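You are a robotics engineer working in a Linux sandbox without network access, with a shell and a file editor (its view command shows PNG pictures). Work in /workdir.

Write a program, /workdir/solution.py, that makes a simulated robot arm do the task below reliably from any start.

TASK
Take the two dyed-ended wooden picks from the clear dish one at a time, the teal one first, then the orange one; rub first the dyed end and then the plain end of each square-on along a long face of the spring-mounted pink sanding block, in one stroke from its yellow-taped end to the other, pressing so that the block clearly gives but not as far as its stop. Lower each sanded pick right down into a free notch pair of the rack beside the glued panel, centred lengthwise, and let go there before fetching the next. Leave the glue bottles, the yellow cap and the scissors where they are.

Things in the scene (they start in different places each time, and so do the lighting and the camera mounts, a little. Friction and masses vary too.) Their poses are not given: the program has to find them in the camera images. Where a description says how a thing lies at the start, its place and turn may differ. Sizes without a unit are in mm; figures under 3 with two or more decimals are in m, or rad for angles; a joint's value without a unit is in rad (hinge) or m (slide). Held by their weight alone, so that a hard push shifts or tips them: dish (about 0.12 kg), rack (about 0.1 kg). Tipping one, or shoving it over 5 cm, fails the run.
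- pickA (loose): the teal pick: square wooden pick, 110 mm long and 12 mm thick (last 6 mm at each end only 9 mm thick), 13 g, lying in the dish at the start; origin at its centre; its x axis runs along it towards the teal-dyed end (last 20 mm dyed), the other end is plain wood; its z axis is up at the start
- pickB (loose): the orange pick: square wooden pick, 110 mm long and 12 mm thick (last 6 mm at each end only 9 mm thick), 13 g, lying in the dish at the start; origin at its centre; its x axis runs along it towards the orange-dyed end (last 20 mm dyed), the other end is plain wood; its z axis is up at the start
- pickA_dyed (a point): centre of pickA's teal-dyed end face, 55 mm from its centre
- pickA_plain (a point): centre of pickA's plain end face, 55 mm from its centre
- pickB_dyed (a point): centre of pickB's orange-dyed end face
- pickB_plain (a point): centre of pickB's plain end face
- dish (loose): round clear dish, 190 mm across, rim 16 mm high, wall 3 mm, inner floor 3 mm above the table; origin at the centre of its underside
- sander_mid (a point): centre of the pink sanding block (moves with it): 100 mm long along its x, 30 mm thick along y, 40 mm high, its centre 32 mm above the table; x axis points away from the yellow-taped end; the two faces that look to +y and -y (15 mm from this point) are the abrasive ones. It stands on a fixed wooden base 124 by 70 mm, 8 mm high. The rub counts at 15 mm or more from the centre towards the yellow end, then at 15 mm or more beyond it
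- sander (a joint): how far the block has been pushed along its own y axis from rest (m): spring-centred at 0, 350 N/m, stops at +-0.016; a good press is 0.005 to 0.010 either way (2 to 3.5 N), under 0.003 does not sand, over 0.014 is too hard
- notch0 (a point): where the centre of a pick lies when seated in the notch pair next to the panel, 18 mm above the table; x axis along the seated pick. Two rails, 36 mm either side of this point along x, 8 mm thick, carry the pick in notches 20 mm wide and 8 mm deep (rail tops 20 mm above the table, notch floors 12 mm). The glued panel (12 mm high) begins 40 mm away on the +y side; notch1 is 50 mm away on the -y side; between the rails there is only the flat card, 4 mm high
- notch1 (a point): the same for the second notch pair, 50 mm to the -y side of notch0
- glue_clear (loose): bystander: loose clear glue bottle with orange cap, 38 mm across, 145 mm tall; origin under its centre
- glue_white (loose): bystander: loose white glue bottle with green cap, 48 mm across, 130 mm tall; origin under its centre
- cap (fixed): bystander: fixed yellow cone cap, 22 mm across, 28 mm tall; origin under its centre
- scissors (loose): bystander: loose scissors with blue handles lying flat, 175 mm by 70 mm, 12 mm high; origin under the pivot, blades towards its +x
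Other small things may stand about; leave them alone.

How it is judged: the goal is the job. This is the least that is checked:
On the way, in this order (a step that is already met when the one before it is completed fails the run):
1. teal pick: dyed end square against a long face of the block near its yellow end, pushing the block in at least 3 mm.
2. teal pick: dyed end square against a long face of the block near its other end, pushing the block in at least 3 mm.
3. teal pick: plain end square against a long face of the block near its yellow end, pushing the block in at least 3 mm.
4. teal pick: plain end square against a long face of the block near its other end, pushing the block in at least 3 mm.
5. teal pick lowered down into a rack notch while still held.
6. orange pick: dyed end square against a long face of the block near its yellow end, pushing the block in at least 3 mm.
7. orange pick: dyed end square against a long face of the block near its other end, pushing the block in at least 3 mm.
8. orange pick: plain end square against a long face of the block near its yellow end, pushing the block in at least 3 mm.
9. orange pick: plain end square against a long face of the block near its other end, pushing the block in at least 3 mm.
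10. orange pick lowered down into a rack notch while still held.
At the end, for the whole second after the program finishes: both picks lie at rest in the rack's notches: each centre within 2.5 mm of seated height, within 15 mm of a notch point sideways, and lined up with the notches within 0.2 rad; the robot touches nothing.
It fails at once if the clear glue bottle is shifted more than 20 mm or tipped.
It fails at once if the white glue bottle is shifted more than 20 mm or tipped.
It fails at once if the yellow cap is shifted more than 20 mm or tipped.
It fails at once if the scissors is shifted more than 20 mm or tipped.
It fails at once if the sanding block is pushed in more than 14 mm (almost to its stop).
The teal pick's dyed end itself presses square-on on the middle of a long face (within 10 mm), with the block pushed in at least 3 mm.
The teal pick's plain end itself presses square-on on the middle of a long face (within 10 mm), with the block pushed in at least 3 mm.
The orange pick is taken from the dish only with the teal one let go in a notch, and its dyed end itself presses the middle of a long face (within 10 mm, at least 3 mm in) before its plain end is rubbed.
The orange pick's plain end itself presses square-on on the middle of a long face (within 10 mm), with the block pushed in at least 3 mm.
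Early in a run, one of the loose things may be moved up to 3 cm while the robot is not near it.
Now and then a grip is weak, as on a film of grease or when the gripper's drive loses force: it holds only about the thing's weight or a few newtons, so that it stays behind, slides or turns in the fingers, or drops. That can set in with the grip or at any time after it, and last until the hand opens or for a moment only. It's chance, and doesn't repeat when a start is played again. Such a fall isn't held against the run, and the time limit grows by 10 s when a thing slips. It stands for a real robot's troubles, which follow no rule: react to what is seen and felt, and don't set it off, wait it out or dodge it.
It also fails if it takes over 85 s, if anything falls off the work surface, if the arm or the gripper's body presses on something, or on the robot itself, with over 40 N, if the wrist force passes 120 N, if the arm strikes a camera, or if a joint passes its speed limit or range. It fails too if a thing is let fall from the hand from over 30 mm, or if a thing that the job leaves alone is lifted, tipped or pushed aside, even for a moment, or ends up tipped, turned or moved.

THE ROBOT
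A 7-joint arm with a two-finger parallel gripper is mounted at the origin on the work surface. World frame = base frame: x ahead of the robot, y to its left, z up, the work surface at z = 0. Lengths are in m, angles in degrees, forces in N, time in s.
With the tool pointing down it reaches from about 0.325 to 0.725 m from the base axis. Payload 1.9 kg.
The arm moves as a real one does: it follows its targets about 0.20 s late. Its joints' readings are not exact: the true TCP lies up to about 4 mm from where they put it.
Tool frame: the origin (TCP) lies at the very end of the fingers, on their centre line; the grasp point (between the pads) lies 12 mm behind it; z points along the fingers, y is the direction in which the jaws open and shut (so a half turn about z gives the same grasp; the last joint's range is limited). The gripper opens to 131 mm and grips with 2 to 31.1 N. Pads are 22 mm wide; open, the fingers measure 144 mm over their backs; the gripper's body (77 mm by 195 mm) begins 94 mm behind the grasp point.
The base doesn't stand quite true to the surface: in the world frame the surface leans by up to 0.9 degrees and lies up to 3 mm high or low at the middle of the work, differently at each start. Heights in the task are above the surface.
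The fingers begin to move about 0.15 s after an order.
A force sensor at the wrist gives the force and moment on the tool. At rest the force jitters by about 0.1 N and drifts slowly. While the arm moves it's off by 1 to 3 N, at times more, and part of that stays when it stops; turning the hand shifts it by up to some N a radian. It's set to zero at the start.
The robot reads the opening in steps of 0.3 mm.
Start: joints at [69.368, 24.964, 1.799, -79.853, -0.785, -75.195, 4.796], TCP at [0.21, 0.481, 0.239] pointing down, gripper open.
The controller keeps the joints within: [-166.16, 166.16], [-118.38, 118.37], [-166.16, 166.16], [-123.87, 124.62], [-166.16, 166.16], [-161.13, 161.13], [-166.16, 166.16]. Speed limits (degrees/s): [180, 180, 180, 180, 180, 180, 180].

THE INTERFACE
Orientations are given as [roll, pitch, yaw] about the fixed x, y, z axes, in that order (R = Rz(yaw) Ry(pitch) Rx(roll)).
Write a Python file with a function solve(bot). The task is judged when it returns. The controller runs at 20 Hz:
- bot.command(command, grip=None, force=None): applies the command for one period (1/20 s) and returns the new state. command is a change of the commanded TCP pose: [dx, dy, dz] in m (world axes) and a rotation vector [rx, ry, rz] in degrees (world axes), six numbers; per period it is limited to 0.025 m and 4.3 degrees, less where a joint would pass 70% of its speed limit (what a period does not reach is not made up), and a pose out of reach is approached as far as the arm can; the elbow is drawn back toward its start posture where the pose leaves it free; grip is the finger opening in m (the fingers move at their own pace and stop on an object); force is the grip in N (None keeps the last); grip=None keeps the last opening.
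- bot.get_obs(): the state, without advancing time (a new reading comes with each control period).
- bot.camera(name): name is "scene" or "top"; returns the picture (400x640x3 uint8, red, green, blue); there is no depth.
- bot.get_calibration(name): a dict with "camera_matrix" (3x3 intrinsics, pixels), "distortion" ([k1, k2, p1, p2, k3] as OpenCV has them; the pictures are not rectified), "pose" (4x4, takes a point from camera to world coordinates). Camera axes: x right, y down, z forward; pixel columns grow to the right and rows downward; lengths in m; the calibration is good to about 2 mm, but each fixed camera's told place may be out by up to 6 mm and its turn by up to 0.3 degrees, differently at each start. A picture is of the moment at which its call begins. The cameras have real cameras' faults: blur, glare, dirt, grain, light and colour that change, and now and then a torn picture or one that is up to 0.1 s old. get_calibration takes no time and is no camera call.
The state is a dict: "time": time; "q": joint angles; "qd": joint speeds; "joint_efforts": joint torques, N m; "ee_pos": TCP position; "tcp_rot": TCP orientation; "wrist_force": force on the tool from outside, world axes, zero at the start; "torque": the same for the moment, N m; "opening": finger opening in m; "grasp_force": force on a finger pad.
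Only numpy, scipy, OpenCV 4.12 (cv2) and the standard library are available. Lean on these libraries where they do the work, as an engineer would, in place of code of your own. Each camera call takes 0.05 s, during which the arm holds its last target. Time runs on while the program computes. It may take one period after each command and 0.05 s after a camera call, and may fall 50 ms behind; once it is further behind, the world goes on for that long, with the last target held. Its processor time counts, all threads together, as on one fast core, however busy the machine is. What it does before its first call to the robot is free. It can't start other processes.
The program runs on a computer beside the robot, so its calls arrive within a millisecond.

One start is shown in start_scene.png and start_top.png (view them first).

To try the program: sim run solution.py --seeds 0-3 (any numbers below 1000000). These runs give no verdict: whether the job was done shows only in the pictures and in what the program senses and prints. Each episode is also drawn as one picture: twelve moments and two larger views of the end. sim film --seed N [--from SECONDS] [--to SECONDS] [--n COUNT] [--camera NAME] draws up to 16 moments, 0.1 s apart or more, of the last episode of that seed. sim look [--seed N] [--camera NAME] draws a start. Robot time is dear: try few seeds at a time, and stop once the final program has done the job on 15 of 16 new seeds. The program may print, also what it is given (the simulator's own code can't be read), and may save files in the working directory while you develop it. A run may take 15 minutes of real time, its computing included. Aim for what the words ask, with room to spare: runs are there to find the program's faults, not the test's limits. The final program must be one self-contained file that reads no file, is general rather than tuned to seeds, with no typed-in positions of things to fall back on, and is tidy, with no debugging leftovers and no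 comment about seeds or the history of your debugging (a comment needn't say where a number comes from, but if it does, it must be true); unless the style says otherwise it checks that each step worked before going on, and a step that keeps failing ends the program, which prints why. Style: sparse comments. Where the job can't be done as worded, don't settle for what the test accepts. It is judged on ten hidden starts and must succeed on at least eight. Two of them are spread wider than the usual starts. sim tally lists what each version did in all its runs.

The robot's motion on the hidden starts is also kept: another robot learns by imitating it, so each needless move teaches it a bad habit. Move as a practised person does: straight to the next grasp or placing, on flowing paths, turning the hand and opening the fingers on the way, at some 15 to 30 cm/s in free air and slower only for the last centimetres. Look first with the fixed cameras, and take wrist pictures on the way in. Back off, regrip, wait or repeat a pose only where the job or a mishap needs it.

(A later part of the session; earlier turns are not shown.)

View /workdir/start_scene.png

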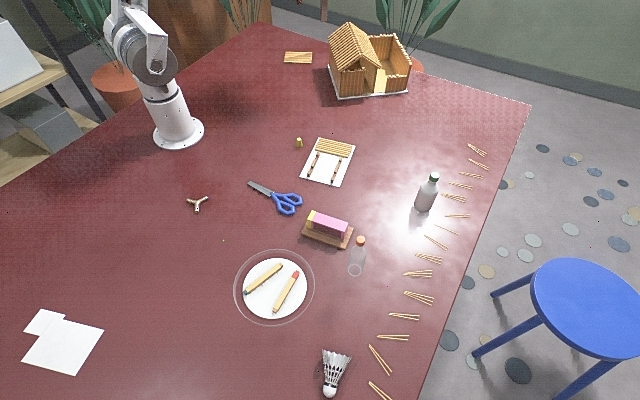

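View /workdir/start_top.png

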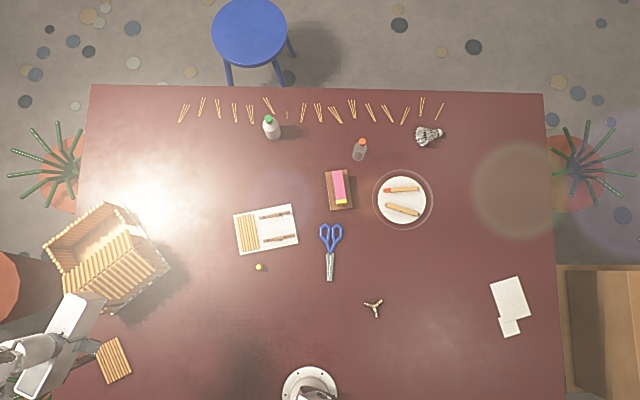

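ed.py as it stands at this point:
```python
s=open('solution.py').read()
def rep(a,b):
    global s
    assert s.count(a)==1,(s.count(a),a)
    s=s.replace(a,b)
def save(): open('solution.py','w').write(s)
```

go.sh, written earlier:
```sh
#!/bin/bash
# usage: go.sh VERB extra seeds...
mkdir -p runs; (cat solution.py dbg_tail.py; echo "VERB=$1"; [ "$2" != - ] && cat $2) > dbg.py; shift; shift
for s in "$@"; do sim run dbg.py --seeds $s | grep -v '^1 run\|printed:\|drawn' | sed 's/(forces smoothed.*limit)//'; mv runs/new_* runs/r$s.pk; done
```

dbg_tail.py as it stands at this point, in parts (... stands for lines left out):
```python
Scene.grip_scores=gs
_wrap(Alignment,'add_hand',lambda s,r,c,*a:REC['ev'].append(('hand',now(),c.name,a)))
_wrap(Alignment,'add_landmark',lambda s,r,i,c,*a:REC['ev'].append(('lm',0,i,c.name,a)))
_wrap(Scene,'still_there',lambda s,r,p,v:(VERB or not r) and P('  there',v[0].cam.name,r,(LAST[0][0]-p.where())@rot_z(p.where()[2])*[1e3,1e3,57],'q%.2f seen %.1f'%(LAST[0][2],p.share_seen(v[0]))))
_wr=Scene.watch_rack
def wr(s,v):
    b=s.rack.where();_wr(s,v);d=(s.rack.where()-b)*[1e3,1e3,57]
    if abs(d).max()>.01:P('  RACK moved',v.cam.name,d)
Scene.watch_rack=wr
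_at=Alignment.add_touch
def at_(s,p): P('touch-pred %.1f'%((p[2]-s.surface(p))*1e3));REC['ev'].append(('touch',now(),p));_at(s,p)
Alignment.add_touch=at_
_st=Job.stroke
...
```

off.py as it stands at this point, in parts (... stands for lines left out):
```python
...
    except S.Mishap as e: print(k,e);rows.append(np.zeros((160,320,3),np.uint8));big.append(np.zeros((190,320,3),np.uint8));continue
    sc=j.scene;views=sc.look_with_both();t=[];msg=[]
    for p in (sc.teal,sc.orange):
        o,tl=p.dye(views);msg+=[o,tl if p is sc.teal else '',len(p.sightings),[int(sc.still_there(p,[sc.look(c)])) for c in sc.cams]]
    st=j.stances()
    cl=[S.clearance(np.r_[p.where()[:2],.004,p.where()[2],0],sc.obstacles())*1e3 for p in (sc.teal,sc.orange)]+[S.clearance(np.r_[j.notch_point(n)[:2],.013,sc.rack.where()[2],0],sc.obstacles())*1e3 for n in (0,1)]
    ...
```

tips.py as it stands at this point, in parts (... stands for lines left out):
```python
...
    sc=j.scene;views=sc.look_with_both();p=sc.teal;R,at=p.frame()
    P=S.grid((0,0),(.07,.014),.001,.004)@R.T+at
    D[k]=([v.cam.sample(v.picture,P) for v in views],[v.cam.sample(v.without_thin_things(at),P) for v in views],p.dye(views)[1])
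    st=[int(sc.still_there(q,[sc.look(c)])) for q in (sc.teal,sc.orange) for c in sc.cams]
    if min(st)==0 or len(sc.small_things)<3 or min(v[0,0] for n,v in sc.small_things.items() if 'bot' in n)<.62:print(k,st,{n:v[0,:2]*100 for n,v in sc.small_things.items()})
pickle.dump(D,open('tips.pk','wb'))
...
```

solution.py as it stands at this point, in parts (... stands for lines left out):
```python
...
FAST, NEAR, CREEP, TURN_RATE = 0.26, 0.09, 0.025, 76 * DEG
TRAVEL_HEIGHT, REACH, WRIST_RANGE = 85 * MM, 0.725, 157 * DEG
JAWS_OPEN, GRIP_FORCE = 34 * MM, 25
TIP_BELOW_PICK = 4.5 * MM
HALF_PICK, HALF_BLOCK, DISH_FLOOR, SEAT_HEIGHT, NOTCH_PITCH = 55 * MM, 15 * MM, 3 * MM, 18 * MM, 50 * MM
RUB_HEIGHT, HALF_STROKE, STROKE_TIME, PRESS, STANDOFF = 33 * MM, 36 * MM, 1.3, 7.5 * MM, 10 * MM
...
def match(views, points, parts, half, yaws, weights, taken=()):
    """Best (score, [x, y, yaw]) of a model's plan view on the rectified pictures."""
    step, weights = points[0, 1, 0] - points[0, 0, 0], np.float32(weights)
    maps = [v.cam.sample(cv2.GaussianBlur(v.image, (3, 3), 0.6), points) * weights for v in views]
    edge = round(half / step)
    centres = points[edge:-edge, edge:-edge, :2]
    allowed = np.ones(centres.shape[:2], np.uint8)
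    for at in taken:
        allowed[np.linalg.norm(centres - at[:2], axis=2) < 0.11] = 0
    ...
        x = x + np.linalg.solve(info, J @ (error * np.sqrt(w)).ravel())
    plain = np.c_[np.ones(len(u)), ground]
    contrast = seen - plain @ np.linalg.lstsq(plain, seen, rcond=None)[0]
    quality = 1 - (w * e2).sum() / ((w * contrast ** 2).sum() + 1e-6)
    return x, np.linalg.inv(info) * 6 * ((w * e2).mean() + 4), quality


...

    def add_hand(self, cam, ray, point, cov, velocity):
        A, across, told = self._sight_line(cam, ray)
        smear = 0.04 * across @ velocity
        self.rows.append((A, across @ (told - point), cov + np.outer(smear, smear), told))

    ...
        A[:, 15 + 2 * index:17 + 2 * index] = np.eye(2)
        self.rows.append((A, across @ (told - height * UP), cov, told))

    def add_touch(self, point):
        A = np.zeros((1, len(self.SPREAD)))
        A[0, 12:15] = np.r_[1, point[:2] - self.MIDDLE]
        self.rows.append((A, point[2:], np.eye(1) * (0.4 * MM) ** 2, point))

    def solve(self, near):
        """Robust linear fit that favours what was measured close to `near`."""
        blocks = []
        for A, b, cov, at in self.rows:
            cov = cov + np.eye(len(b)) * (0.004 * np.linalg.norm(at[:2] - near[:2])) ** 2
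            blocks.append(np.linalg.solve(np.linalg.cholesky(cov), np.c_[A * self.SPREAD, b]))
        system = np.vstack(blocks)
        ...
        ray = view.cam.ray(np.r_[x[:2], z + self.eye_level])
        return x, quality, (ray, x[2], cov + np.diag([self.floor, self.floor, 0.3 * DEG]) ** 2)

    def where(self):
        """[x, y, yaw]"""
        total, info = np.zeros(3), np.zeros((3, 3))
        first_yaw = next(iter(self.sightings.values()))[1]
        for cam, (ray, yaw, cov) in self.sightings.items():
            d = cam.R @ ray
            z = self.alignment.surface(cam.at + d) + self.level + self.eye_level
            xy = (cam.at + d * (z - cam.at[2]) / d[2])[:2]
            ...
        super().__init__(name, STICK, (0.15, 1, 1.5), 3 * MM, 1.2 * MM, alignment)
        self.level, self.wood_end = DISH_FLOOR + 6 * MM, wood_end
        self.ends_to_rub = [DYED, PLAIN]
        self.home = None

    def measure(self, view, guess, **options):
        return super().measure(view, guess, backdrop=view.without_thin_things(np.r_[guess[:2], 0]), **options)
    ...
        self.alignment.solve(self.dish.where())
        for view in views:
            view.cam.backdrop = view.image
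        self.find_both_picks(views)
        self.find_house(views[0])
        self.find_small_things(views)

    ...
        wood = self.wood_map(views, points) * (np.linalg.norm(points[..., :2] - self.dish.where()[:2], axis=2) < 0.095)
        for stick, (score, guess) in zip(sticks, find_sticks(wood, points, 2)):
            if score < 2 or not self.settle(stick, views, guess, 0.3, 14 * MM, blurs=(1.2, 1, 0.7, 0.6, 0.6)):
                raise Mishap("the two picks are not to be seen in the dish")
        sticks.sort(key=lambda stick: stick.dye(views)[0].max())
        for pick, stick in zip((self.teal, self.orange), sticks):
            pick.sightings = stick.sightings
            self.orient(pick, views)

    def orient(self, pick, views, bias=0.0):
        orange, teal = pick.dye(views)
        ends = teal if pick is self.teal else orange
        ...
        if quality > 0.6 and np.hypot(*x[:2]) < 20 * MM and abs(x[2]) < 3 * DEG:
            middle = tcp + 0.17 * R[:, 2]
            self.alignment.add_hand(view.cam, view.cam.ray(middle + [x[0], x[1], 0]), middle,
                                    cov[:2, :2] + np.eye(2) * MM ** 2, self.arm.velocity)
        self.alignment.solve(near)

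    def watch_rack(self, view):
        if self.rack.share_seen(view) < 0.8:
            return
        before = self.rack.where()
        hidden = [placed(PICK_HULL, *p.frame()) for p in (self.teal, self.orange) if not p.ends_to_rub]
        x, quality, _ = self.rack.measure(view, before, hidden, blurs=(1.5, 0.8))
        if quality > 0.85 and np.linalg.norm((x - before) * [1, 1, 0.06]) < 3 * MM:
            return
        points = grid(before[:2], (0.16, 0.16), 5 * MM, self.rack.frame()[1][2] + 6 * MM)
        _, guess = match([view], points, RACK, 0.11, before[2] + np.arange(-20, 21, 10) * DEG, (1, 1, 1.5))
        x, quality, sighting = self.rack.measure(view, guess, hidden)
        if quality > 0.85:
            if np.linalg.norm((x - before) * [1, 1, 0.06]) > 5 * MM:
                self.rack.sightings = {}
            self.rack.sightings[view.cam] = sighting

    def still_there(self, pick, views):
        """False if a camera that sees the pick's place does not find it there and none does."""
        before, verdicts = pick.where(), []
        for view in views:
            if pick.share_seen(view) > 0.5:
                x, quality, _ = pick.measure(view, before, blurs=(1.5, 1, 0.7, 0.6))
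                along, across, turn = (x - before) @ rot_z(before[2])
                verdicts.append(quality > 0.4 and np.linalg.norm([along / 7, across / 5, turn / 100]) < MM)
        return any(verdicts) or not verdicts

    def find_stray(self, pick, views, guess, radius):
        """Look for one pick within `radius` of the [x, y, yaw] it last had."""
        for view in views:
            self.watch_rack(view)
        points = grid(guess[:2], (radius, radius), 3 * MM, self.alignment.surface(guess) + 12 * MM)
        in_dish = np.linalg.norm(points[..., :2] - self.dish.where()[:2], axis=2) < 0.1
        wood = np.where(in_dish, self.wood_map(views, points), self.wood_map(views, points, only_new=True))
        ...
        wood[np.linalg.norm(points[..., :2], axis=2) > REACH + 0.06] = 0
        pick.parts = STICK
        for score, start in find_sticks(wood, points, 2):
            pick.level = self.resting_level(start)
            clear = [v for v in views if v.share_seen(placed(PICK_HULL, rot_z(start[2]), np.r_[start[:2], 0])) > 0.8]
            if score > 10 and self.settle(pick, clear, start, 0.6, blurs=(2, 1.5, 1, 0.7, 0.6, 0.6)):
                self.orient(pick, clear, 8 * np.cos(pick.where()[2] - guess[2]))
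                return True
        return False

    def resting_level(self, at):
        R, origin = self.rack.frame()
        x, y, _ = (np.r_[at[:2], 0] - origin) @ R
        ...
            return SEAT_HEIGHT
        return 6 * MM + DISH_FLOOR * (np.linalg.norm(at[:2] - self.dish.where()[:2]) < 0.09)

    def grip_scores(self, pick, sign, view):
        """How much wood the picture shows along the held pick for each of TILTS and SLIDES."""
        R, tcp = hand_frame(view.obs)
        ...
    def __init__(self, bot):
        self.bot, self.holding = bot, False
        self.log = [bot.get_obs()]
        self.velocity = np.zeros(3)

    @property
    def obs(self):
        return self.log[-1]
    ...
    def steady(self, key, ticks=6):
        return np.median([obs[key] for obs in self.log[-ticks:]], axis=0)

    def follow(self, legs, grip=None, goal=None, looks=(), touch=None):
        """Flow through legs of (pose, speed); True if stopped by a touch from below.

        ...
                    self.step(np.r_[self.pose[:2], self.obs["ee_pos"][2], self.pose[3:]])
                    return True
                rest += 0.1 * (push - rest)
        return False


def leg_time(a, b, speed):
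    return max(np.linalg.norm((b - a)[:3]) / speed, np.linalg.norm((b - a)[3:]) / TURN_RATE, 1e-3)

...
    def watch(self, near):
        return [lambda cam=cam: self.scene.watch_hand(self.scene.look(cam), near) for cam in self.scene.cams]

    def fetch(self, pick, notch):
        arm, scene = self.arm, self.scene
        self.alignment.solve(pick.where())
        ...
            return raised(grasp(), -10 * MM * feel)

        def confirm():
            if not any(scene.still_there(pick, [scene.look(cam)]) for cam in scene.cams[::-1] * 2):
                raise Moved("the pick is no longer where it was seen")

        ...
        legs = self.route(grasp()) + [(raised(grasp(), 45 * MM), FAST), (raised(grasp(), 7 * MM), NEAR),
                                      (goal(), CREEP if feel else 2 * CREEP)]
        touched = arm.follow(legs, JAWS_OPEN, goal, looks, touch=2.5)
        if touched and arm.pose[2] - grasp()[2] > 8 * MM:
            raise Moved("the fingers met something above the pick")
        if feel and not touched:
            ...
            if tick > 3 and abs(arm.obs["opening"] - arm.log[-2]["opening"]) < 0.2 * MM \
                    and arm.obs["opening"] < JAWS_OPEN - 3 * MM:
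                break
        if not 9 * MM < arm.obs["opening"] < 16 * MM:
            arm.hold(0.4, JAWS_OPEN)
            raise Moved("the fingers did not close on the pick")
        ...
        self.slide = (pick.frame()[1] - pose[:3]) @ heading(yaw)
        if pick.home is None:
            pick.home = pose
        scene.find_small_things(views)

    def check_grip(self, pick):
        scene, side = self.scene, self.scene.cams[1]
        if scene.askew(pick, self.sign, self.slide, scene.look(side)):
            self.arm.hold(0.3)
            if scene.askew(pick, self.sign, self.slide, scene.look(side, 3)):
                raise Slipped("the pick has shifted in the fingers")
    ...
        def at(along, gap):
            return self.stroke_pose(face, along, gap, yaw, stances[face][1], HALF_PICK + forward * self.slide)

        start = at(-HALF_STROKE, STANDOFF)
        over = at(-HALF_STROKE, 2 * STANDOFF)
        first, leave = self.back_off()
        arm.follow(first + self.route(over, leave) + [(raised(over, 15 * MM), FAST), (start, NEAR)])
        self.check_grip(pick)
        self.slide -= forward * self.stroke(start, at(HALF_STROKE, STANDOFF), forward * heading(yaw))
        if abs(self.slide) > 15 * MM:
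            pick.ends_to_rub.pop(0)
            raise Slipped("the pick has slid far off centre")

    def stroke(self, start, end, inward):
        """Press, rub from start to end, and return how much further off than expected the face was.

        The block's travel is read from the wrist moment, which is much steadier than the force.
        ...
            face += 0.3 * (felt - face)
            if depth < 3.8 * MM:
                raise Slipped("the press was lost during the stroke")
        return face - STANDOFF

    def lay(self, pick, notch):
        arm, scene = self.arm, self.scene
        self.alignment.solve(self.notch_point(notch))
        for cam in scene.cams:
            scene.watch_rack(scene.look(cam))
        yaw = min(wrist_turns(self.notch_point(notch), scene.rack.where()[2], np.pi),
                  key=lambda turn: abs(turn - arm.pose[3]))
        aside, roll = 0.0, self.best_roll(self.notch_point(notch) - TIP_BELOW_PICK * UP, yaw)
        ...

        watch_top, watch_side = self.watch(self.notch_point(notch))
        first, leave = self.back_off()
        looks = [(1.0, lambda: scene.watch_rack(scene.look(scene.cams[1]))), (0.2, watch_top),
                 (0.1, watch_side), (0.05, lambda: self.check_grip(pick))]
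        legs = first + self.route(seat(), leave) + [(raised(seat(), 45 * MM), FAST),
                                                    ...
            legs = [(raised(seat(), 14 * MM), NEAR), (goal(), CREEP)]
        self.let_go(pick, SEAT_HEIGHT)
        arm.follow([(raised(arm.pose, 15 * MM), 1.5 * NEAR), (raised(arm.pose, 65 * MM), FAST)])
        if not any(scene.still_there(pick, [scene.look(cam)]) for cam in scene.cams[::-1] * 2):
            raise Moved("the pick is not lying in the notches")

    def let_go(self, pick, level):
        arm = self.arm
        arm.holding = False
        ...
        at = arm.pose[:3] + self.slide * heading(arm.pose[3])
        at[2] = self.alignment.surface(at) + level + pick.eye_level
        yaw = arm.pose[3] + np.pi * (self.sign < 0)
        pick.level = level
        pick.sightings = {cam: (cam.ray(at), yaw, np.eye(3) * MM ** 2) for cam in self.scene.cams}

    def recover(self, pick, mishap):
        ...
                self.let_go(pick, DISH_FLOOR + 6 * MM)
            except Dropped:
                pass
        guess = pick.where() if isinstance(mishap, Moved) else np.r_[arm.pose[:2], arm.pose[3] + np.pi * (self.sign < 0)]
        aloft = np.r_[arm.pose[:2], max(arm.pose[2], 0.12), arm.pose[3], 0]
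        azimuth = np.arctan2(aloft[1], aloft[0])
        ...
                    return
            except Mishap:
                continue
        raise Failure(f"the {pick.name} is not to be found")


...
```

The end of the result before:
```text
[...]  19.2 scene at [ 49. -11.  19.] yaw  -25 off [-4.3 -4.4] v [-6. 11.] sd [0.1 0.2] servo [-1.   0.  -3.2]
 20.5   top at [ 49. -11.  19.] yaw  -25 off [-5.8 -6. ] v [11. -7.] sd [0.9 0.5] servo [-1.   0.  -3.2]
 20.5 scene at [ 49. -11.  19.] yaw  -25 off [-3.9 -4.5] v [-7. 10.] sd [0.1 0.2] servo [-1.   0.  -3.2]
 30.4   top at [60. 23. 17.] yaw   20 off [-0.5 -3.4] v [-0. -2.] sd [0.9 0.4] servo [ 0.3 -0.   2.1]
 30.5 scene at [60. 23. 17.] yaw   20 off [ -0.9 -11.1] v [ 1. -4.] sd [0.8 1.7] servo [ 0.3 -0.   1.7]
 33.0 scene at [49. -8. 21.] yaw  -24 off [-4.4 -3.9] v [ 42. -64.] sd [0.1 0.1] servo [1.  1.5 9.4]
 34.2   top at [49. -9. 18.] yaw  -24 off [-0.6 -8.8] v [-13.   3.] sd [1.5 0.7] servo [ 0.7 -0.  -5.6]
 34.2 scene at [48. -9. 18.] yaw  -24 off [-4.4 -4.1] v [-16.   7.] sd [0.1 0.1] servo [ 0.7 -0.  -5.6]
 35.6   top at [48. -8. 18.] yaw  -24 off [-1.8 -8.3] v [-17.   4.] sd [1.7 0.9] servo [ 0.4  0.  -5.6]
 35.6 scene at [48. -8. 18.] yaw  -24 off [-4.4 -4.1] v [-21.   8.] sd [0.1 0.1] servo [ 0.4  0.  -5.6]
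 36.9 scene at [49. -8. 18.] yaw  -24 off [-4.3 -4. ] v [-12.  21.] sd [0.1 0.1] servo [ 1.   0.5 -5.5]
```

```bash
cd /workdir; cat >> ed.py <<'E'
def between(a,b,new):
    global s
    assert s.count(a)==1,(s.count(a),a)
    i=s.index(a);j=s.index(b,i);s=s[:i]+new+s[j:]
E
python3 - <<'E'
from ed import *
rep("(0.004 * np.linalg.norm(at[:2] - near[:2]))","(0.007 * np.linalg.norm(at[:2] - near[:2]))")
rep("cov[:2, :2] + np.eye(2) * MM ** 2, self.arm.velocity","3 * cov[:2, :2] + np.eye(2) * (0.8 * MM) ** 2, self.arm.velocity")
rep("smear = 0.04 *","smear = 0.02 *")
rep("quality = 1 - (w * e2).sum() / ((w * contrast ** 2).sum() + 1e-6)\n    return x, np.linalg.inv(info) * 6 * ((w * e2).mean() + 4), quality",
    "noise = (w * e2).mean() + 4\n    return x, np.linalg.inv(info) * 6 * noise, 1 - noise / ((w * contrast ** 2).sum(1).mean() + 4)")
between("    def where(self):","            d = cam.R @ ray",'''    def where(self, only=None):
        """[x, y, yaw] by all sightings, or by one camera's."""
        total, info = np.zeros(3), np.zeros((3, 3))
        first_yaw = next(iter(self.sightings.values()))[1]
        for cam in [only] if only else self.sightings:
            ray, yaw, cov = self.sightings[cam]
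''')
between("    def watch_rack","    def still_there",'''    def watch_rack(self, view):
        """Follow the rack if it has been moved; True if this picture shows where it is."""
        rack, cam = self.rack, view.cam
        share = rack.share_seen(view)
        if share < 0.45:
            return False
        before = rack.where(cam if cam in rack.sightings else None)
        hidden = [placed(PICK_HULL, *pick.frame()) for pick in (self.teal, self.orange)]
        if self.arm.holding:
            hidden.append(placed(PICK_HULL, *hand_frame(view.obs)))

        def moved(x):
            return np.linalg.norm((x - before) * [1, 1, 0.06])

        x, quality, sighting = rack.measure(view, before, hidden, blurs=(1.5, 0.8))
        if quality < 0.8 or moved(x) > 2.5 * MM:
            points = grid(before[:2], (0.155, 0.155), 5 * MM, rack.frame()[1][2] + 6 * MM)
            _, guess = match([view], points, RACK, 0.11, before[2] + np.array([-10, 0, 10]) * DEG, (1, 1, 1.5))
            x, quality, sighting = rack.measure(view, guess, hidden)
        if quality < 0.8 or (share < 0.7 and moved(x) > 4 * MM and quality < 0.9):
            return False
        if moved(x) > 4 * MM:
            rack.sightings = {cam: sighting}
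        elif share > 0.9 and (moved(x) > MM or cam not in rack.sightings):
            rack.sightings[cam] = sighting
        return True

''')
rep('''    maps = [v.cam.sample(cv2.GaussianBlur(v.image, (3, 3), 0.6), points) * weights for v in views]
''','''    maps = [v.cam.sample(cv2.GaussianBlur(v.image, (3, 3), 0.6), points) * weights for v in views]
    for view, rectified in zip(views, maps):
        rectified[view.cam.sample(view.clear_of(view.robot), points) == 0] = rectified.mean((0, 1))
''')
rep("pick.level = self.resting_level(start)","pick.level, _ = self.support(start)")
rep('''                self.orient(pick, clear, 8 * np.cos(pick.where()[2] - guess[2]))
''','''                self.orient(pick, clear, 8 * np.cos(pick.where()[2] - guess[2]))
                pick.level, pick.leaning = self.support(pick.where())
''')
rep("        self.home = None\n","        self.home, self.leaning = None, False\n")
between("    def resting_level","    def grip_scores",'''    def support(self, at):
        """(height of its centre, whether it leans) for a pick lying at [x, y, yaw]."""
        along = np.linspace(-HALF_PICK, HALF_PICK, 28)
        points = np.r_[at[:2], 0] + np.outer(along, heading(at[2]))
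        radius = np.linalg.norm(points[:, :2] - self.dish.where()[:2], axis=1)
        ground = np.select([radius < 0.091, radius < 0.096], [DISH_FLOOR, 16 * MM], 0)
        for thing in (self.rack, self.block):
            R, origin = thing.frame()
            local = (points - origin) @ R[:, :2]
            for _, v in thing.parts:
                inside = ((local > v[0, :2]) & (local < v[2, :2])).all(1)
                ground = np.maximum(ground, inside * v[-1, 2])
        slopes = (ground[14:] - ground[:14, None]) / (along[14:] - along[:14, None])
        middles = ground[14:] - slopes * along[14:]
        return middles.max() + 6 * MM, abs(slopes.flat[middles.argmax()]) > 3 * DEG

''')
# motion
rep("        self.velocity = np.zeros(3)\n","        self.velocity = np.zeros(3)\n        self.coast = []\n")
between("    def follow(","def leg_time",'''    def follow(self, legs, grip=None, goal=None, looks=(), touch=None, overlap=0):
        """Flow through legs of (pose, speed); True if stopped by a touch from below.

        `goal` gives the latest estimate of the last pose, `looks` are (seconds before the last
        leg, action), `touch` is the force that ends the last leg, and the last `overlap` periods
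        are left to be blended into the next move.
        """
        poses, times = [self.pose + sum(self.coast)], [0.0]
        for pose, speed in legs:
            times.append(times[-1] + leg_time(poses[-1], pose, speed))
            poses.append(pose)
        blend = np.hanning(11)[1:-1]
        clock = np.arange(1 - len(blend), times[-1] / TICK + len(blend)) * TICK
        path = np.array([np.convolve(np.interp(clock, times, axis), blend / blend.sum(), "valid")
                         for axis in np.transpose(poses)]).T[1:]
        looks = sorted(looks, key=lambda look: -look[0])
        shift, wanted, rest = np.zeros(5), np.zeros(5), self.steady("wrist_force")[2]
        for i, pose in enumerate(path[:len(path) - overlap]):
            to_last_leg = times[-2] - (i - len(blend) / 2) * TICK
            if looks and to_last_leg <= looks[0][0]:
                looks.pop(0)[1]()
                if goal:
                    wanted = goal() - poses[-1]
            shift += np.clip(0.4 * (wanted - shift), -5 * MM, 5 * MM)
            self.coast = self.coast[1:]
            self.step(pose + shift - sum(self.coast), grip)
            push = self.obs["wrist_force"][2] - rest
            if touch and push > touch + 3 * (to_last_leg > 0) + 6 * (to_last_leg > 0.4):
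                self.stop_pressing()
                return True
            rest += 0.1 * push
        self.coast = list(np.diff(path[len(path) - overlap - 1:], axis=0))
        return False

    def stop_pressing(self):
        """Cancel the descent that the lagging arm still has to make."""
        touched = np.r_[self.pose[:2], self.obs["ee_pos"][2], self.pose[3:]]
        for height in (3.5 * MM, 3.5 * MM, 0.5 * MM):
            self.step(raised(touched, height))
        self.pose_touched = touched


''')
rep("        self.coast = []\n","        self.coast, self.touched_at = [], None\n")
rep('''        touched = np.r_[self.pose[:2], self.obs["ee_pos"][2], self.pose[3:]]
        for height in (3.5 * MM, 3.5 * MM, 0.5 * MM):
            self.step(raised(touched, height))
        self.pose_touched = touched
''','''        self.touched_at = np.r_[self.pose[:2], self.obs["ee_pos"][2], self.pose[3:]]
        for height in (4 * MM, 4 * MM, MM):
            self.step(raised(self.touched_at, height))
''')
between("        if touched and arm.pose[2] - grasp()[2]","        if not 9 * MM",'''        if touched and arm.touched_at[2] - grasp()[2] > 8 * MM:
            raise Moved("the fingers met something above the pick")
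        if feel and not touched:
            raise Moved("the fingers did not find the floor of the dish")
        if feel:
            self.alignment.add_touch(arm.touched_at[:3] - (DISH_FLOOR + dip) * UP)
            self.floor_felt = True
        pose = raised(arm.touched_at, 2 * MM) if touched else arm.pose
        views = []
        for tick in range(20):
            # Fingers that close while pressing on the floor would drag the dish along.
            arm.step(raised(pose, -0.5 * dip * (tick > 2)), 0 if tick or not touched else None)
            if tick in (1, 2):
                views.append(scene.look(scene.cams[tick - 1]))
                scene.watch_hand(views[-1], at)
            if tick > 3 and abs(arm.obs["opening"] - arm.log[-2]["opening"]) < 0.2 * MM \\
                    and arm.obs["opening"] < JAWS_OPEN - 3 * MM:
                break
''')
rep("TIP_BELOW_PICK = 4.5 * MM","TIP_BELOW_PICK = 4 * MM")
rep('''        scene.find_small_things(views)

''','''        if pick.leaning:
            raise Slipped("the pick lay askew and needs a fresh grip")
        scene.find_small_things(views)

''')
rep('''        scene, side = self.scene, self.scene.cams[1]
        if scene.askew(pick, self.sign, self.slide, scene.look(side)):
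''','''        scene, side = self.scene, self.scene.cams[1]
        if scene.askew(pick, self.sign, self.slide, scene.look(side)):
''')
between("        start = at(-HALF_STROKE, STANDOFF)\n","        if abs(self.slide) > 15",'''        def start():
            return at(-HALF_STROKE, STANDOFF)

        over = at(-HALF_STROKE, 2 * STANDOFF)
        first, leave = self.back_off()
        looks = list(zip((0.15, 0.05), self.watch(over)))
        if pick is scene.teal and not first:
            looks += zip((1.2, 1.0), self.rack_watch())
        legs = first + self.route(over, leave) + [(raised(over, 18 * MM), FAST), (start(), NEAR)]
        if arm.follow(legs, None, start, looks, touch=5):
            raise Slipped("the pick struck something on the way down to the block")
        self.check_grip(pick)
        self.slide -= forward * self.stroke(arm.pose, at(HALF_STROKE, STANDOFF), forward * heading(yaw))
''')
rep("return face - STANDOFF","return face - first if face - first > 2.5 * MM else 0.0")
rep("and return how much further off than expected the face was.","and return how far the pick slid back in the fingers.")
rep('''    def fetch(self''','''    def rack_watch(self):
        return [lambda cam=cam: self.scene.watch_rack(self.scene.look(cam)) for cam in self.scene.cams]

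    def fetch(self''')
rep('''        for cam in scene.cams:
            scene.watch_rack(scene.look(cam))
        yaw''','''        yaw''')
between("        looks = [(1.0, lambda: scene.watch_rack","    def let_go",'''        looks = [(0.25, watch_top), (0.15, watch_side), (0.05, lambda: self.check_grip(pick))]
        looks += zip((1.3, 0.7), self.rack_watch())
        legs = first + self.route(seat(), leave) + [(raised(seat(), 48 * MM), FAST),
                                                    (raised(seat(), 14 * MM), NEAR), (goal(), CREEP)]
        for next_aside in (0, 4 * MM, -4 * MM, None):
            touched = arm.follow(legs, None, goal, looks, touch=2.5)
            if not touched or arm.touched_at[2] - seat()[2] < 5.5 * MM:
                break
            if next_aside is None:
                raise Slipped("the pick does not go down into the notches")
            print(f"{arm.obs['time']:.1f} s, {pick.name}: landed on the rails")
            arm.follow([(raised(arm.pose, 12 * MM), NEAR)])
            for look in self.rack_watch() + [watch_top, watch_side]:
                look()
            self.check_grip(pick)
            aside, looks = next_aside, []
            legs = [(raised(seat(), 18 * MM), NEAR), (raised(seat(), 14 * MM), CREEP), (goal(), CREEP)]
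        if touched:
            self.alignment.add_touch(arm.touched_at[:3] + (TIP_BELOW_PICK - SEAT_HEIGHT) * UP, MM)
        self.let_go(pick, SEAT_HEIGHT)
        above = np.r_[arm.pose[:2], self.alignment.surface(arm.pose) + TRAVEL_HEIGHT, arm.pose[3:]]
        arm.follow([(raised(arm.pose, 12 * MM), 1.5 * NEAR), (above, FAST)], overlap=4 * (pick is scene.teal))
        if not scene.confirm(pick):
            raise Moved("the pick is not lying in the notches")

''')
rep('''    def add_touch(self, point):''','''    def add_touch(self, point, spread=0.4 * MM):''')
rep("np.eye(1) * (0.4 * MM) ** 2","np.eye(1) * spread ** 2")
rep("if not any(scene.still_there(pick, [scene.look(cam)]) for cam in scene.cams[::-1] * 2):","if not scene.confirm(pick):")
between("    def still_there","    def find_stray",'''    def still_there(self, pick, view):
        """Whether the pick lies where it is thought to; None if that place is hidden."""
        if pick.share_seen(view) < 0.5:
            return None
        before = pick.where()
        x, quality, _ = pick.measure(view, before, blurs=(1.5, 1, 0.7, 0.6))
        along, across, turn = (x - before) @ rot_z(before[2])
        return bool(quality > 0.35 and np.linalg.norm([along / 8, across / 5.5, turn / 130]) < MM)

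    def confirm(self, pick):
        verdicts = []
        for cam in self.cams[::-1] * 2:
            verdicts.append(self.still_there(pick, self.look(cam)))
            if verdicts[-1]:
                return True
        return False not in verdicts

''')
rep("        pick.level = level\n","        pick.level, pick.leaning = level, False\n")
between("        guess = pick.where() if isinstance","        raise Failure(f\"the {pick.name} is not to be",'''        in_hand = np.r_[arm.pose[:2], arm.pose[3] + np.pi * (self.sign < 0)]
        guess = pick.where() if isinstance(mishap, Moved) else in_hand
        around = grid(guess[:2], (0.07, 0.07), 0.02, 0)
        views = scene.look_with_both(1)
        in_view = min(view.share_seen(around) for view in views) > 0.9
        for swing in (0, 0.45, -0.45)[not in_view:]:
            if swing:
                azimuth = np.arctan2(guess[1], guess[0]) + swing
                at = 0.43 * heading(azimuth) + 0.24 * UP
                yaw = min(wrist_turns(at, azimuth + np.pi / 2, np.pi), key=lambda turn: abs(turn - arm.pose[3]))
                clear = np.r_[arm.pose[:2], max(arm.pose[2], 0.19), arm.pose[3:]]
                arm.follow(self.back_off()[0] + [(clear, FAST), (np.r_[at, yaw, 0], FAST)], JAWS_OPEN)
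            arm.hold(0.2)
            if scene.find_again(pick, guess, 0.16 if swing >= 0 else 0.45):
                return
''')
rep("        views = scene.look_with_both(1)\n        in_view = min(view.share_seen(around) for view in views) > 0.9","        in_view = min(view.share_seen(around) for view in scene.look_with_both(1)) > 0.9")
rep('''    def find_stray(self, pick, views, guess, radius):
        """Look for one pick within `radius` of the [x, y, yaw] it last had."""
        for view in views:
            self.watch_rack(view)
''','''    def find_again(self, pick, guess, radius):
        views = self.look_with_both()
        for view in views:
            self.watch_rack(view)
        if min(self.dish.share_seen(view) for view in views) > 0.8:
            points = grid(self.dish.where()[:2], (0.145, 0.145), 5 * MM, 0)
            self.settle(self.dish, views, match(views, points, DISH, 0.095, [0], (1, 1, 0.5))[1], 0.5)
        if self.teal.home is None:
            return self.find_both_picks(views)
        return self.find_stray(pick, views, guess, radius)

    def find_stray(self, pick, views, guess, radius):
        """Look for one pick within `radius` of the [x, y, yaw] it last had."""
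''')
rep('''                raise Mishap("the two picks are not to be seen in the dish")
''','''                return False
''')
rep('''            self.orient(pick, views)
''','''            self.orient(pick, views)
        return True
''')
rep('''        self.find_both_picks(views)
        self.find_house''','''        if not self.find_both_picks(views):
            raise Mishap("the two picks are not to be seen in the dish")
        self.find_house''')
rep("arm.follow(self.back_off()[0] + [(clear","arm.follow([(clear")
save()
s=open('dbg_tail.py').read()
s=s.replace("v[0].cam.name,r,","v.cam.name,r,").replace("p.share_seen(v[0])","p.share_seen(v)")
s=s.replace("_wr(s,v);d=","r=_wr(s,v);d=").replace("    if abs(d).max()>.01:P('  RACK moved',v.cam.name,d)","    if abs(d).max()>1 or VERB:P('  rack',v.cam.name,r,d,'q%.2f seen %.2f'%(LAST[0][2],s.rack.share_seen(v)))\n    return r")
s=s.replace("def at_(s,p):","def at_(s,p,*a):").replace("_at(s,p)","_at(s,p,*a)")
open('dbg_tail.py','w').write(s)
E
sed -i 's/sc.still_there(p,\[sc.look(c)\])/sc.still_there(p,sc.look(c))/;' off.py; sed -i 's/sc.still_there(q,\[sc.look(c)\])/sc.still_there(q,sc.look(c))/' tips.py
export OMP_NUM_THREADS=1; python3 tips.py; ./go.sh 1 - 11 22 9
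```

```text
11 [0, 1, 1, 1] {'white bottle': array([71. , 15.5]), 'clear bottle': array([ 83., -10.]), 'yellow cap': array([41. ,  7.5])}
54 [0, 1, 1, 1] {'white bottle': array([ 80., -22.]), 'clear bottle': array([70., 19.]), 'yellow cap': array([38. , 13.5])}
77 [0, 1, 1, 1] {'white bottle': array([ 76. , -15.5]), 'clear bottle': array([75.5, 17. ]), 'yellow cap': array([38.5,  9.5])}
seed 11: ran (37.85 s, 0.85 s of it while the program computed)
  peaks : {'wrist_N': 14.86, 'joint_speed': 0.31}
    3.14   there scene True [ 0.3  0.1 -0. ] q0.94 seen 1.0
    3.69   hand top [ 0.3 -4.8  0.9] q0.96 v [  20.9    5.2 -133.4]
    3.84   hand scene [-7.4  5.3  2. ] q0.91 v [  0.8  -4.  -82.4]
    4.69 touch-pred -0.2
    4.79   hand top [ 0.2 -0.2  1. ] q0.96 v [-0.4 -1.1 -0. ]
    4.89   hand scene [ 1.5  1.5 -0.4] q0.91 v [-0.1  0.5  0.2]
    6.99   rack top False [0. 0. 0.] q0.64 seen 0.56
    7.24   rack scene True [-8.1 24.2  0.3] q0.96 seen 0.79
    8.20   hand top [-5.7 -6.6  0.5] q0.98 v [ -60.2 -247.2  -16.3]
    8.35   hand scene [-3.  -4.1  0.2] q0.85 v [ -50.1 -113.6  -75.2]
    8.85   held exp 0.33 best 0.33 at tilt 4 slide -3 (-1.0)
    11.20 stroke depth 6.2..7.8 face err 0.5 -> -0.1 slope 0.92 roll 0
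    12.50   hand top [ 6.1 -3.8  0.7] q0.93 v [-88.1 212.3 -22.7]
    12.65   hand scene [-2.3 -0.  -0.2] q0.89 v [-55.8 108.8 -80.3]
    13.15   held exp 0.49 best 0.53 at tilt -12 slide 39 (-1.0)
    15.40 stroke depth 6.5..7.9 face err -1.2 -> -1.4 slope 0.90 roll 0
    16.00   rack top False [0. 0. 0.] q0.89 seen 0.42
    16.65   rack scene True [0. 0. 0.] q0.96 seen 0.81
    17.15   hand top [-1.3 -3.2  1.4] q0.95 v [ -11.7   43.5 -103.7]
    17.30   hand scene [-0.9  1.4  0.3] q0.96 v [-20.    5.7 -95.1]
    17.45   held exp 0.57 best 0.59 at tilt 16 slide 18 (-1.0)
    18.40 touch-pred -0.3
    18.40 let go [ 2.5  0.5 17.7] Fz 7.0 roll 0
    19.30   there scene None [ 478.2  125.5 -153.8] q0.96 seen 0.3
    19.30   there top None [ 478.2  125.5 -153.8] q0.96 seen 0.0
    19.30   there scene None [ 478.2  125.5 -153.8] q0.96 seen 0.4
    19.30   there top None [ 478.2  125.5 -153.8] q0.96 seen 0.0
    21.05   there scene True [ 0.4  1.3 -0.4] q0.88 seen 0.9
    22.25   hand top [ 1.8  1.9 -0.3] q0.95 v [ -1.3   0.1 -11.4]
    22.35   hand scene [-1.1  2.6 -0.4] q0.93 v [ 3.7  1.8 -2.5]
    24.95   hand top [ 3.8 -2.   0.3] q0.88 v [ -64.2 -231.8  -29.3]
    25.10   hand scene [-1.4  1.4  0.1] q0.90 v [ -42.7 -121.4  -78.1]
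    25.60   held exp 0.28 best 0.28 at tilt 4 slide 3 (-0.4)
    27.75 stroke depth 6.6..7.4 face err -2.5 -> -2.0 slope 1.00 roll 0
    29.05   hand top [-11.    4.9  15. ] q0.64 v [ -88.9 -228.2  -21. ]
    29.20   hand scene [-0.4 -2.4 -0.1] q0.84 v [ -59.2 -108.9  -80.7]
    29.70   held exp 0.16 best 0.16 at tilt 4 slide 0 (-0.4)
    32.05 stroke depth 6.4..7.6 face err 1.7 -> 1.7 slope 0.99 roll 0
    32.75   rack top True [0.2 0.1 0.2] q0.82 seen 1.00
    33.40   rack scene True [0. 0. 0.] q0.96 seen 0.51
    33.90   hand top [ 0.3 -2.6 -0.7] q0.95 v [-17.7  72.8 -99.5]
    34.05   hand scene [-0.3  0.7  0.3] q0.95 v [-21.4  12.1 -96. ]
    34.20   held exp 0.29 best 0.29 at tilt 8 slide 3 (-0.4)
    35.00 touch-pred 1.7
    35.00 let go [  1.7 -49.6  19.6] Fz 6.1 roll 0
    36.10   there scene True [0.7 1.6 0.7] q0.84 seen 0.9
    36.10 DONE
    start 1.09 stalls [0.16, 0.25]
seed 22: ran (39.53 s, 0.82 s of it while the program computed)
  peaks : {'wrist_N': 9.01, 'joint_speed': 0.37}
    3.38   there scene True [0.1 1.1 0. ] q0.97 seen 1.0
    3.92   hand top [ 2.7 -1.6  0.3] q0.88 v [  27.6  -17.6 -150.3]
    4.08   hand scene [-3.6  4.9  0.2] q0.95 v [  3.5  -8.  -86.4]
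    4.92 touch-pred 0.6
    5.03   hand top [ 1.1 -1.2  0.5] q0.89 v [-13.1   2.    1.4]
    5.12   hand scene [-2.2  2.2 -0.1] q0.92 v [-5.  -0.8  4.3]
    6.08   rack top False [0. 0. 0.] q0.92 seen 0.09
    6.33   rack scene True [ 18.4 -13.5  -0.2] q0.96 seen 1.00
    7.22   hand top [-0.6 -4.2 -0.7] q0.92 v [ -58.1 -233.   -18.4]
    7.38   hand scene [-2.9  0.2  0.1] q0.96 v [ -38.4 -117.2  -76. ]
    7.88   held exp 0.49 best 0.51 at tilt -4 slide 39 (0.2)
    10.62 stroke depth 6.5..7.7 face err -0.3 -> -0.5 slope 1.18 roll 0
    11.93   hand top [0. 0. 0.] q0.00 v [-127.7 -204.4  -25.7]
    12.07   hand scene [-2.5 -0.6  0.2] q0.86 v [-71.7 -90.9 -85. ]
    12.57   held exp 0.28 best 0.28 at tilt -4 slide 0 (0.2)
    14.93 stroke depth 6.4..7.5 face err -1.0 -> -0.4 slope 0.99 roll 0
    17.27   rack top True [0. 0. 0.] q0.96 seen 0.55
    17.93   rack scene True [0. 0. 0.] q0.97 seen 0.87
    18.43   hand top [-0.2 -3.1  0.1] q0.94 v [   9.3   86.4 -110.2]
    18.57   hand scene [ 0.1 -0.9 -0.3] q0.88 v [ 10.3  -2.8 -89.4]
    18.73   held exp 0.82 best 0.87 at tilt -8 slide -6 (0.2)
    19.68 touch-pred 1.1
    19.68 let go [-0.1  0.  19.1] Fz 3.9 roll 0
    20.57   there scene True [-0.8 -0.2 -2.3] q0.60 seen 1.0
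    21.52   there scene True [-0.  -1.3 -0.2] q0.94 seen 1.0
    22.77   hand top [-0.7 -3.1  2.2] q0.91 v [ 2.2 -0.4 -8.6]
    22.88   hand scene [-1.1  0.6 -0.4] q0.96 v [ 4.3  1.  -2.1]
    25.52   hand top [0. 0. 0.] q0.00 v [ -28.7 -247.1  -19.7]
    25.68   hand scene [-0.8  0.1 -0.3] q0.89 v [ -36.8 -128.   -73.9]
    26.18   held exp 0.39 best 0.39 at tilt 0 slide -3 (0.4)
    28.48 stroke depth 6.3..7.5 face err -0.6 -> -0.1 slope 0.94 roll 0
    29.77   hand top [-1.6 -0.3 -0.4] q0.92 v [-52.1 224.1 -20.7]
    29.93   hand scene [-0.7 -0.2 -0.2] q0.97 v [-38.6 115.9 -79.5]
    30.43   held exp 0.65 best 0.68 at tilt -4 slide -39 (0.4)
    32.73 stroke depth 6.3..8.2 face err 0.7 -> -0.2 slope 0.91 roll 0
    34.38   rack top True [0. 0. 0.] q0.92 seen 0.52
    35.02   rack scene True [0. 0. 0.] q0.97 seen 0.82
    35.52   hand top [ 1.1 -1.5 -0.3] q0.89 v [  25.8   54.  -113.6]
    35.67   hand scene [-1.1  2.4 -0.3] q0.91 v [  6.1   3.1 -80.9]
    35.83   held exp 0.51 best 0.51 at tilt 4 slide 6 (0.4)
    36.62 touch-pred 0.0
    36.62 let go [ -0.  -51.3  18.1] Fz 6.5 roll -9
    37.73   there scene True [-2.3 -1.   2.4] q0.63 seen 1.0
    37.73 DONE
    start 1.07 stalls []
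seed 9: stopped at 105.01 s: out of time (105.01 s, 2.08 s of it while the program computed)
  peaks : {'wrist_N': 13.98, 'joint_speed': 0.6}
    2.73   there scene True [-3.2  2.6  0.1] q0.78 seen 1.0
    3.28   hand top [9.5 4.5 0.9] q0.94 v [  10.7  -16.3 -145.8]
    3.43   hand scene [-6.   5.8 -0.7] q0.95 v [ -6.2   0.9 -86.7]
    4.23 touch-pred -0.1
    4.33   hand top [ 4.2  0.1 -3.2] q0.85 v [0.  0.3 0. ]
    4.43   hand scene [-0.   0.8 -1.5] q0.90 v [-0.1 -0.1  0.3]
    5.63   rack top True [18.6  7.4 -0. ] q0.96 seen 1.00
    5.88   rack scene True [0.1 0.3 0.1] q0.97 seen 1.00
    6.78   hand top [-0.6 -7.5  2. ] q0.94 v [  52.8 -241.3  -18. ]
    6.93   hand scene [ 0.5 -2.8 -1.2] q0.51 v [   4.3 -130.6  -69.9]
    7.43   held exp 0.32 best 0.34 at tilt -8 slide -21 (-0.1)
    10.78 stroke depth 4.4..5.8 face err 11.8 -> 12.0 slope 0.12 roll 0
    12.08   hand top [ 5.6 -0.1 -3.5] q0.93 v [ 66.8 229.6 -25.1]
    12.23   hand scene [-3.6 -1.8 -0.7] q0.97 v [ 14.4 110.3 -90.9]
    12.73   held exp 0.19 best 0.23 at tilt 8 slide -6 (-8.8)
    15.98 stroke depth 5.3..6.8 face err 2.0 -> 4.6 slope 0.34 roll 0
    16.83   rack top True [0. 0. 0.] q0.97 seen 0.97
    17.48   rack scene True [0. 0. 0.] q0.98 seen 0.90
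    17.98   hand top [ 6.6 -3.7 -4. ] q0.86 v [ -76.6  -45.3 -111.1]
    18.13   hand scene [-1.6 -1.6 -0.1] q0.92 v [-31.8  -9.  -96.7]
    18.28   held exp 0.36 best 0.36 at tilt 8 slide 0 (-2.4)
    19.43 touch-pred -7.0
    19.43 let go [ 4.6 -1.9 10.9] Fz 5.1 roll 0
    20.33   there scene False [ -3.6   1.8 -10.1] q0.35 seen 0.8
    20.33   there top None [ -3.6   1.8 -10.1] q0.35 seen 0.0
    20.33   there scene False [ 0.7 -0.9  0.3] q0.25 seen 0.8
    20.33   there top None [ 0.7 -0.9  0.3] q0.25 seen 0.0
    20.3 s, teal pick: the pick is not lying in the notches
    22.63   rack top True [-9.  16.4 -0.8] q0.95 seen 1.00
    22.63   rack scene True [0.1 0.3 0.2] q0.95 seen 1.00
    24.35   there scene True [-0.8  1.5 -0. ] q0.86 seen 1.0
    25.60   hand top [-0.8 -0.7 -0.5] q0.90 v [ 0.1 -5.2 -7.9]
    25.70   hand scene [ 0.5 -0.6  0. ] q0.91 v [ 0.9 -1.3 -3.8]
    25.85   rack top False [0. 0. 0.] q0.91 seen 0.03
    26.20   rack scene True [0. 0. 0.] q0.81 seen 0.69
    26.70   hand top [-0.4 -0.2 -0.7] q0.90 v [-28.6  13.2 -41.2]
    26.85   hand scene [ 0.2 -0.3 -0. ] q0.93 v [-10.9  16.4 -77.7]
    27.00   held exp 0.05 best 0.14 at tilt -12 slide -3 (0.0)
    28.10 touch-pred -1.4
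    28.10 let go [ 0.  -1.5 16.7] Fz 1.1 roll 0
    29.00   there scene True [-1.3  0.9  0.1] q0.71 seen 0.8
    30.65   there scene False [-1.7  8.5  0.1] q0.83 seen 0.9
    30.65   there top None [-1.7  8.5  0.1] q0.83 seen 0.0
    30.65   there scene False [-3.4 11.   0.2] q0.91 seen 0.9
    30.65   there top None [-3.4 11.   0.2] q0.91 seen 0.2
    30.6 s, orange pick: the pick is no longer where it was seen
    32.95   rack top True [0. 0. 0.] q0.96 seen 1.00
    32.95   rack scene True [0. 0. 0.] q0.93 seen 1.00
    34.72   there scene True [-0.3  0.5 -0.3] q0.92 seen 1.0
    35.92   hand top [ 0.3 -1.4  0.7] q0.92 v [ 0.9  0.1 -9.4]
    36.02   hand scene [-1.7  0.3  0.9] q0.80 v [-0.9 -0.6 -5. ]
    37.62   hand top [1.  0.3 0.2] q0.93 v [ 151.3 -192.1  -26.9]
    37.77   hand scene [-1.3 -0.2 -0.8] q0.97 v [  56.6 -107.8  -82.6]
    38.27   held exp 0.05 best 0.11 at tilt 24 slide 3 (0.3)
    40.52 stroke depth 5.8..7.3 face err -1.7 -> -2.1 slope 1.03 roll 0
    41.82   hand top [ 1.5  1.3 -0.8] q0.94 v [-196.6 -115.2  -27.8]
    41.97   hand scene [ 2.3  0.4 -1.7] q0.69 v [-107.5  -47.6  -85. ]
    42.47   held exp 0.08 best 0.19 at tilt -59 slide -39 (0.3)
    44.72 stroke depth 6.5..8.0 face err 1.0 -> 1.1 slope 0.91 roll 0
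    45.07   rack top False [0. 0. 0.] q0.69 seen 0.36
    45.72   rack scene False [0. 0. 0.] q0.69 seen 0.31
    46.22   hand top [-2.5  0.2  0.5] q0.58 v [ -58.5  -30.7 -110.2]
    46.37   hand scene [-1.6  0.3  0. ] q0.94 v [-27.   -7.8 -89.7]
    46.52   held exp 0.57 best 0.57 at tilt -4 slide 0 (0.3)
    47.1 s, orange pick: landed on the rails
    47.67   rack top False [0. 0. 0.] q0.94 seen 0.16
    47.67   rack scene True [0. 0. 0.] q0.82 seen 0.78
    47.67   hand top [-1.1  0.2 -0.2] q0.68 v [ 6.5 -2.6 32.6]
    47.67   hand scene [ 0.3 -0.3 -0. ] q0.93 v [ 6.5 -2.6 32.6]
    47.67   held exp 0.56 best 0.56 at tilt 0 slide 0 (0.3)
    48.9 s, orange pick: landed on the rails
    49.47   rack top False [0. 0. 0.] q0.93 seen 0.16
    49.47   rack scene True [0. 0. 0.] q0.82 seen 0.78
    49.47   hand top [-1.3  0.1 -0.3] q0.74 v [ 5.3 -2.5 32.3]
    49.47   hand scene [ 0.2 -0.3 -0.1] q0.92 v [ 5.3 -2.5 32.3]
    49.47   held exp 0.55 best 0.55 at tilt 0 slide 0 (0.3)
    50.4 s, orange pick: landed on the rails
    50.97   rack top False [0. 0. 0.] q0.92 seen 0.12
    50.97   rack scene True [0. 0. 0.] q0.88 seen 0.79
    50.97   hand top [-1.3 -0.2 -0.1] q0.79 v [ 1.4 -2.4 30.4]
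    50.97   hand scene [ 0.  -0.3 -0. ] q0.94 v [ 1.4 -2.4 30.4]
    50.97   held exp 0.63 best 0.63 at tilt 0 slide 3 (0.3)
    52.4 s, orange pick: the pick does not go down into the notches
    55.83 let go [122.5 366.3  16.6] Fz 6.0 roll 0
    58.58   rack top True [-0.2  0.5  0. ] q0.96 seen 1.00
    58.58   rack scene True [ 0.1  0.6 -0.1] q0.93 seen 1.00
    60.33   there scene True [-0.9  0.9 -0.7] q0.91 seen 1.0
    61.52   hand top [0.3 0.1 0.6] q0.92 v [ 1.1  1.  -9.1]
    61.62   hand scene [-1.8 -0.1  1.3] q0.81 v [-1.1  0.5 -4.7]
    63.17   rack top True [0. 0. 0.] q0.95 seen 1.00
    63.83   rack scene True [0. 0. 0.] q0.90 seen 0.96
    64.33   hand top [-1.1 -0.3  0.4] q0.73 v [  -1.6  -48.9 -116.6]
    64.47   hand scene [ 0.1 -0.1 -0. ] q0.94 v [ -3.5  -7.1 -78.9]
    64.62   held exp 0.53 best 0.53 at tilt -4 slide -3 (0.2)
    65.2 s, orange pick: landed on the rails
    65.78   rack top False [0. 0. 0.] q0.94 seen 0.14
    65.78   rack scene False [0. 0. 0.] q0.71 seen 0.76
    65.78   hand top [-0.8 -0.1 -0.1] q0.78 v [ 8.2 -4.6 34. ]
    65.78   hand scene [ 0.2 -0.1 -0.1] q0.92 v [ 8.2 -4.6 34. ]
    65.78   held exp 0.51 best 0.52 at tilt 8 slide 0 (0.2)
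    67.0 s, orange pick: landed on the rails
    67.58   rack top False [0. 0. 0.] q0.92 seen 0.15
    67.58   rack scene False [0. 0. 0.] q0.72 seen 0.76
    67.58   hand top [-0.8  0.2 -0.2] q0.80 v [ 8.  -4.2 34.4]
    67.58   hand scene [ 0.  -0.2 -0.1] q0.92 v [ 8.  -4.2 34.4]
    67.58   held exp 0.48 best 0.50 at tilt 8 slide 0 (0.2)
    68.8 s, orange pick: landed on the rails
    69.39   rack top False [0. 0. 0.] q0.92 seen 0.12
    69.39   rack scene False [0. 0. 0.] q0.74 seen 0.75
    69.39   hand top [-1.  -0.4 -0.2] q0.79 v [ 7.9 -6.7 34.9]
    69.39   hand scene [ 0.1 -0.1 -0. ] q0.92 v [ 7.9 -6.7 34.9]
    69.39   held exp 0.51 best 0.53 at tilt 8 slide 0 (0.2)
    70.7 s, orange pick: the pick does not go down into the notches
    74.00 let go [121.3 365.3  15.1] Fz -0.4 roll 0
    76.75   rack top True [-0.3  0.6  0.1] q0.96 seen 1.00
    76.75   rack scene True [-0.1  0.5  0. ] q0.93 seen 1.00
    78.46   there scene True [-0.6  0.6 -0.2] q0.92 seen 1.0
    79.71   hand top [ 0.6  1.2 -0. ] q0.94 v [ 0.5 -0.1 -8.9]
    79.81   hand scene [-1.5  0.7  1.3] q0.80 v [-1.4  0.7 -4.5]
    81.36   rack top True [0. 0. 0.] q0.95 seen 1.00
    82.01   rack scene True [0. 0. 0.] q0.89 seen 0.96
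    82.51   hand top [-1.5 -0.   0.4] q0.72 v [  -2.   -56.8 -115.7]
    82.66   hand scene [ 0.  -0.  -0.1] q0.94 v [ -0.7  -8.3 -78.8]
    82.81   held exp 0.52 best 0.52 at tilt 4 slide 0 (0.0)
    83.4 s, orange pick: landed on the rails
    83.96   rack top False [0. 0. 0.] q0.94 seen 0.14
    83.96   rack scene False [0. 0. 0.] q0.71 seen 0.74
    83.96   hand top [-1.  -0.1 -0.3] q0.77 v [ 8.  -4.2 34. ]
    83.96   hand scene [ 0.1 -0.1 -0.1] q0.92 v [ 8.  -4.2 34. ]
    83.96   held exp 0.49 best 0.49 at tilt 4 slide -3 (0.0)
    85.2 s, orange pick: landed on the rails
    85.76   rack top False [0. 0. 0.] q0.92 seen 0.14
    85.76   rack scene False [0. 0. 0.] q0.71 seen 0.74
    85.76   hand top [-0.6 -0.1 -0.2] q0.72 v [ 7.1 -4.5 34.4]
    85.76   hand scene [ 0.1 -0.2 -0.1] q0.93 v [ 7.1 -4.5 34.4]
    85.76   held exp 0.50 best 0.50 at tilt 4 slide -3 (0.0)
    87.1 s, orange pick: landed on the rails
    87.62   rack top False [0. 0. 0.] q0.93 seen 0.11
    87.62   rack scene False [0. 0. 0.] q0.75 seen 0.73
    87.62   hand top [-0.7  0.2  0.3] q0.74 v [ 7.2 -6.1 34.3]
    87.62   hand scene [ 0. -0. -0.] q0.92 v [ 7.2 -6.1 34.3]
    87.62   held exp 0.47 best 0.50 at tilt 12 slide 0 (0.0)
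    88.9 s, orange pick: the pick does not go down into the notches
    92.23 let go [121.8 364.1  15. ] Fz 0.3 roll 0
    94.98   rack top True [-0.3  0.6  0.1] q0.96 seen 1.00
    94.98   rack scene True [-0.   0.4  0. ] q0.93 seen 1.00
    96.73   there scene True [-0.6  0.9 -0.8] q0.90 seen 1.0
    97.93   hand top [0.3 1.4 0. ] q0.92 v [ 1.3  1.  -8.5]
    98.03   hand scene [-0.4  0.3  0.8] q0.78 v [-1.   0.3 -4.9]
    99.58   rack top True [0. 0. 0.] q0.95 seen 1.00
    100.23   rack scene True [0. 0. 0.] q0.92 seen 0.96
    100.73   hand top [-0.3  1.8  0.7] q0.59 v [  -2.   -55.5 -115.6]
    100.88   hand scene [-0.1  0.1 -0. ] q0.94 v [ -2.   -7.9 -78.7]
    101.03   held exp 0.54 best 0.55 at tilt 12 slide 3 (-0.0)
    101.6 s, orange pick: landed on the rails
    102.18   rack top False [0. 0. 0.] q0.94 seen 0.14
    102.18   rack scene False [0. 0. 0.] q0.72 seen 0.75
    102.18   hand top [-0.6 -0.1 -0.2] q0.79 v [ 8.  -4.2 33.7]
    102.18   hand scene [ 0.1  0.  -0.1] q0.92 v [ 8.  -4.2 33.7]
    102.18   held exp 0.52 best 0.52 at tilt 0 slide -3 (-0.0)
    103.4 s, orange pick: landed on the rails
    103.98   rack top False [0. 0. 0.] q0.92 seen 0.14
    103.98   rack scene False [0. 0. 0.] q0.73 seen 0.75
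    103.98   hand top [-0.5 -0.4 -0.4] q0.78 v [ 7.9 -4.4 34.2]
    103.98   hand scene [ 0.  -0.  -0.1] q0.92 v [ 7.9 -4.4 34.2]
    103.98   held exp 0.49 best 0.49 at tilt 0 slide -3 (-0.0)
mv: cannot stat 'runs/new_*': No such file or directory
```

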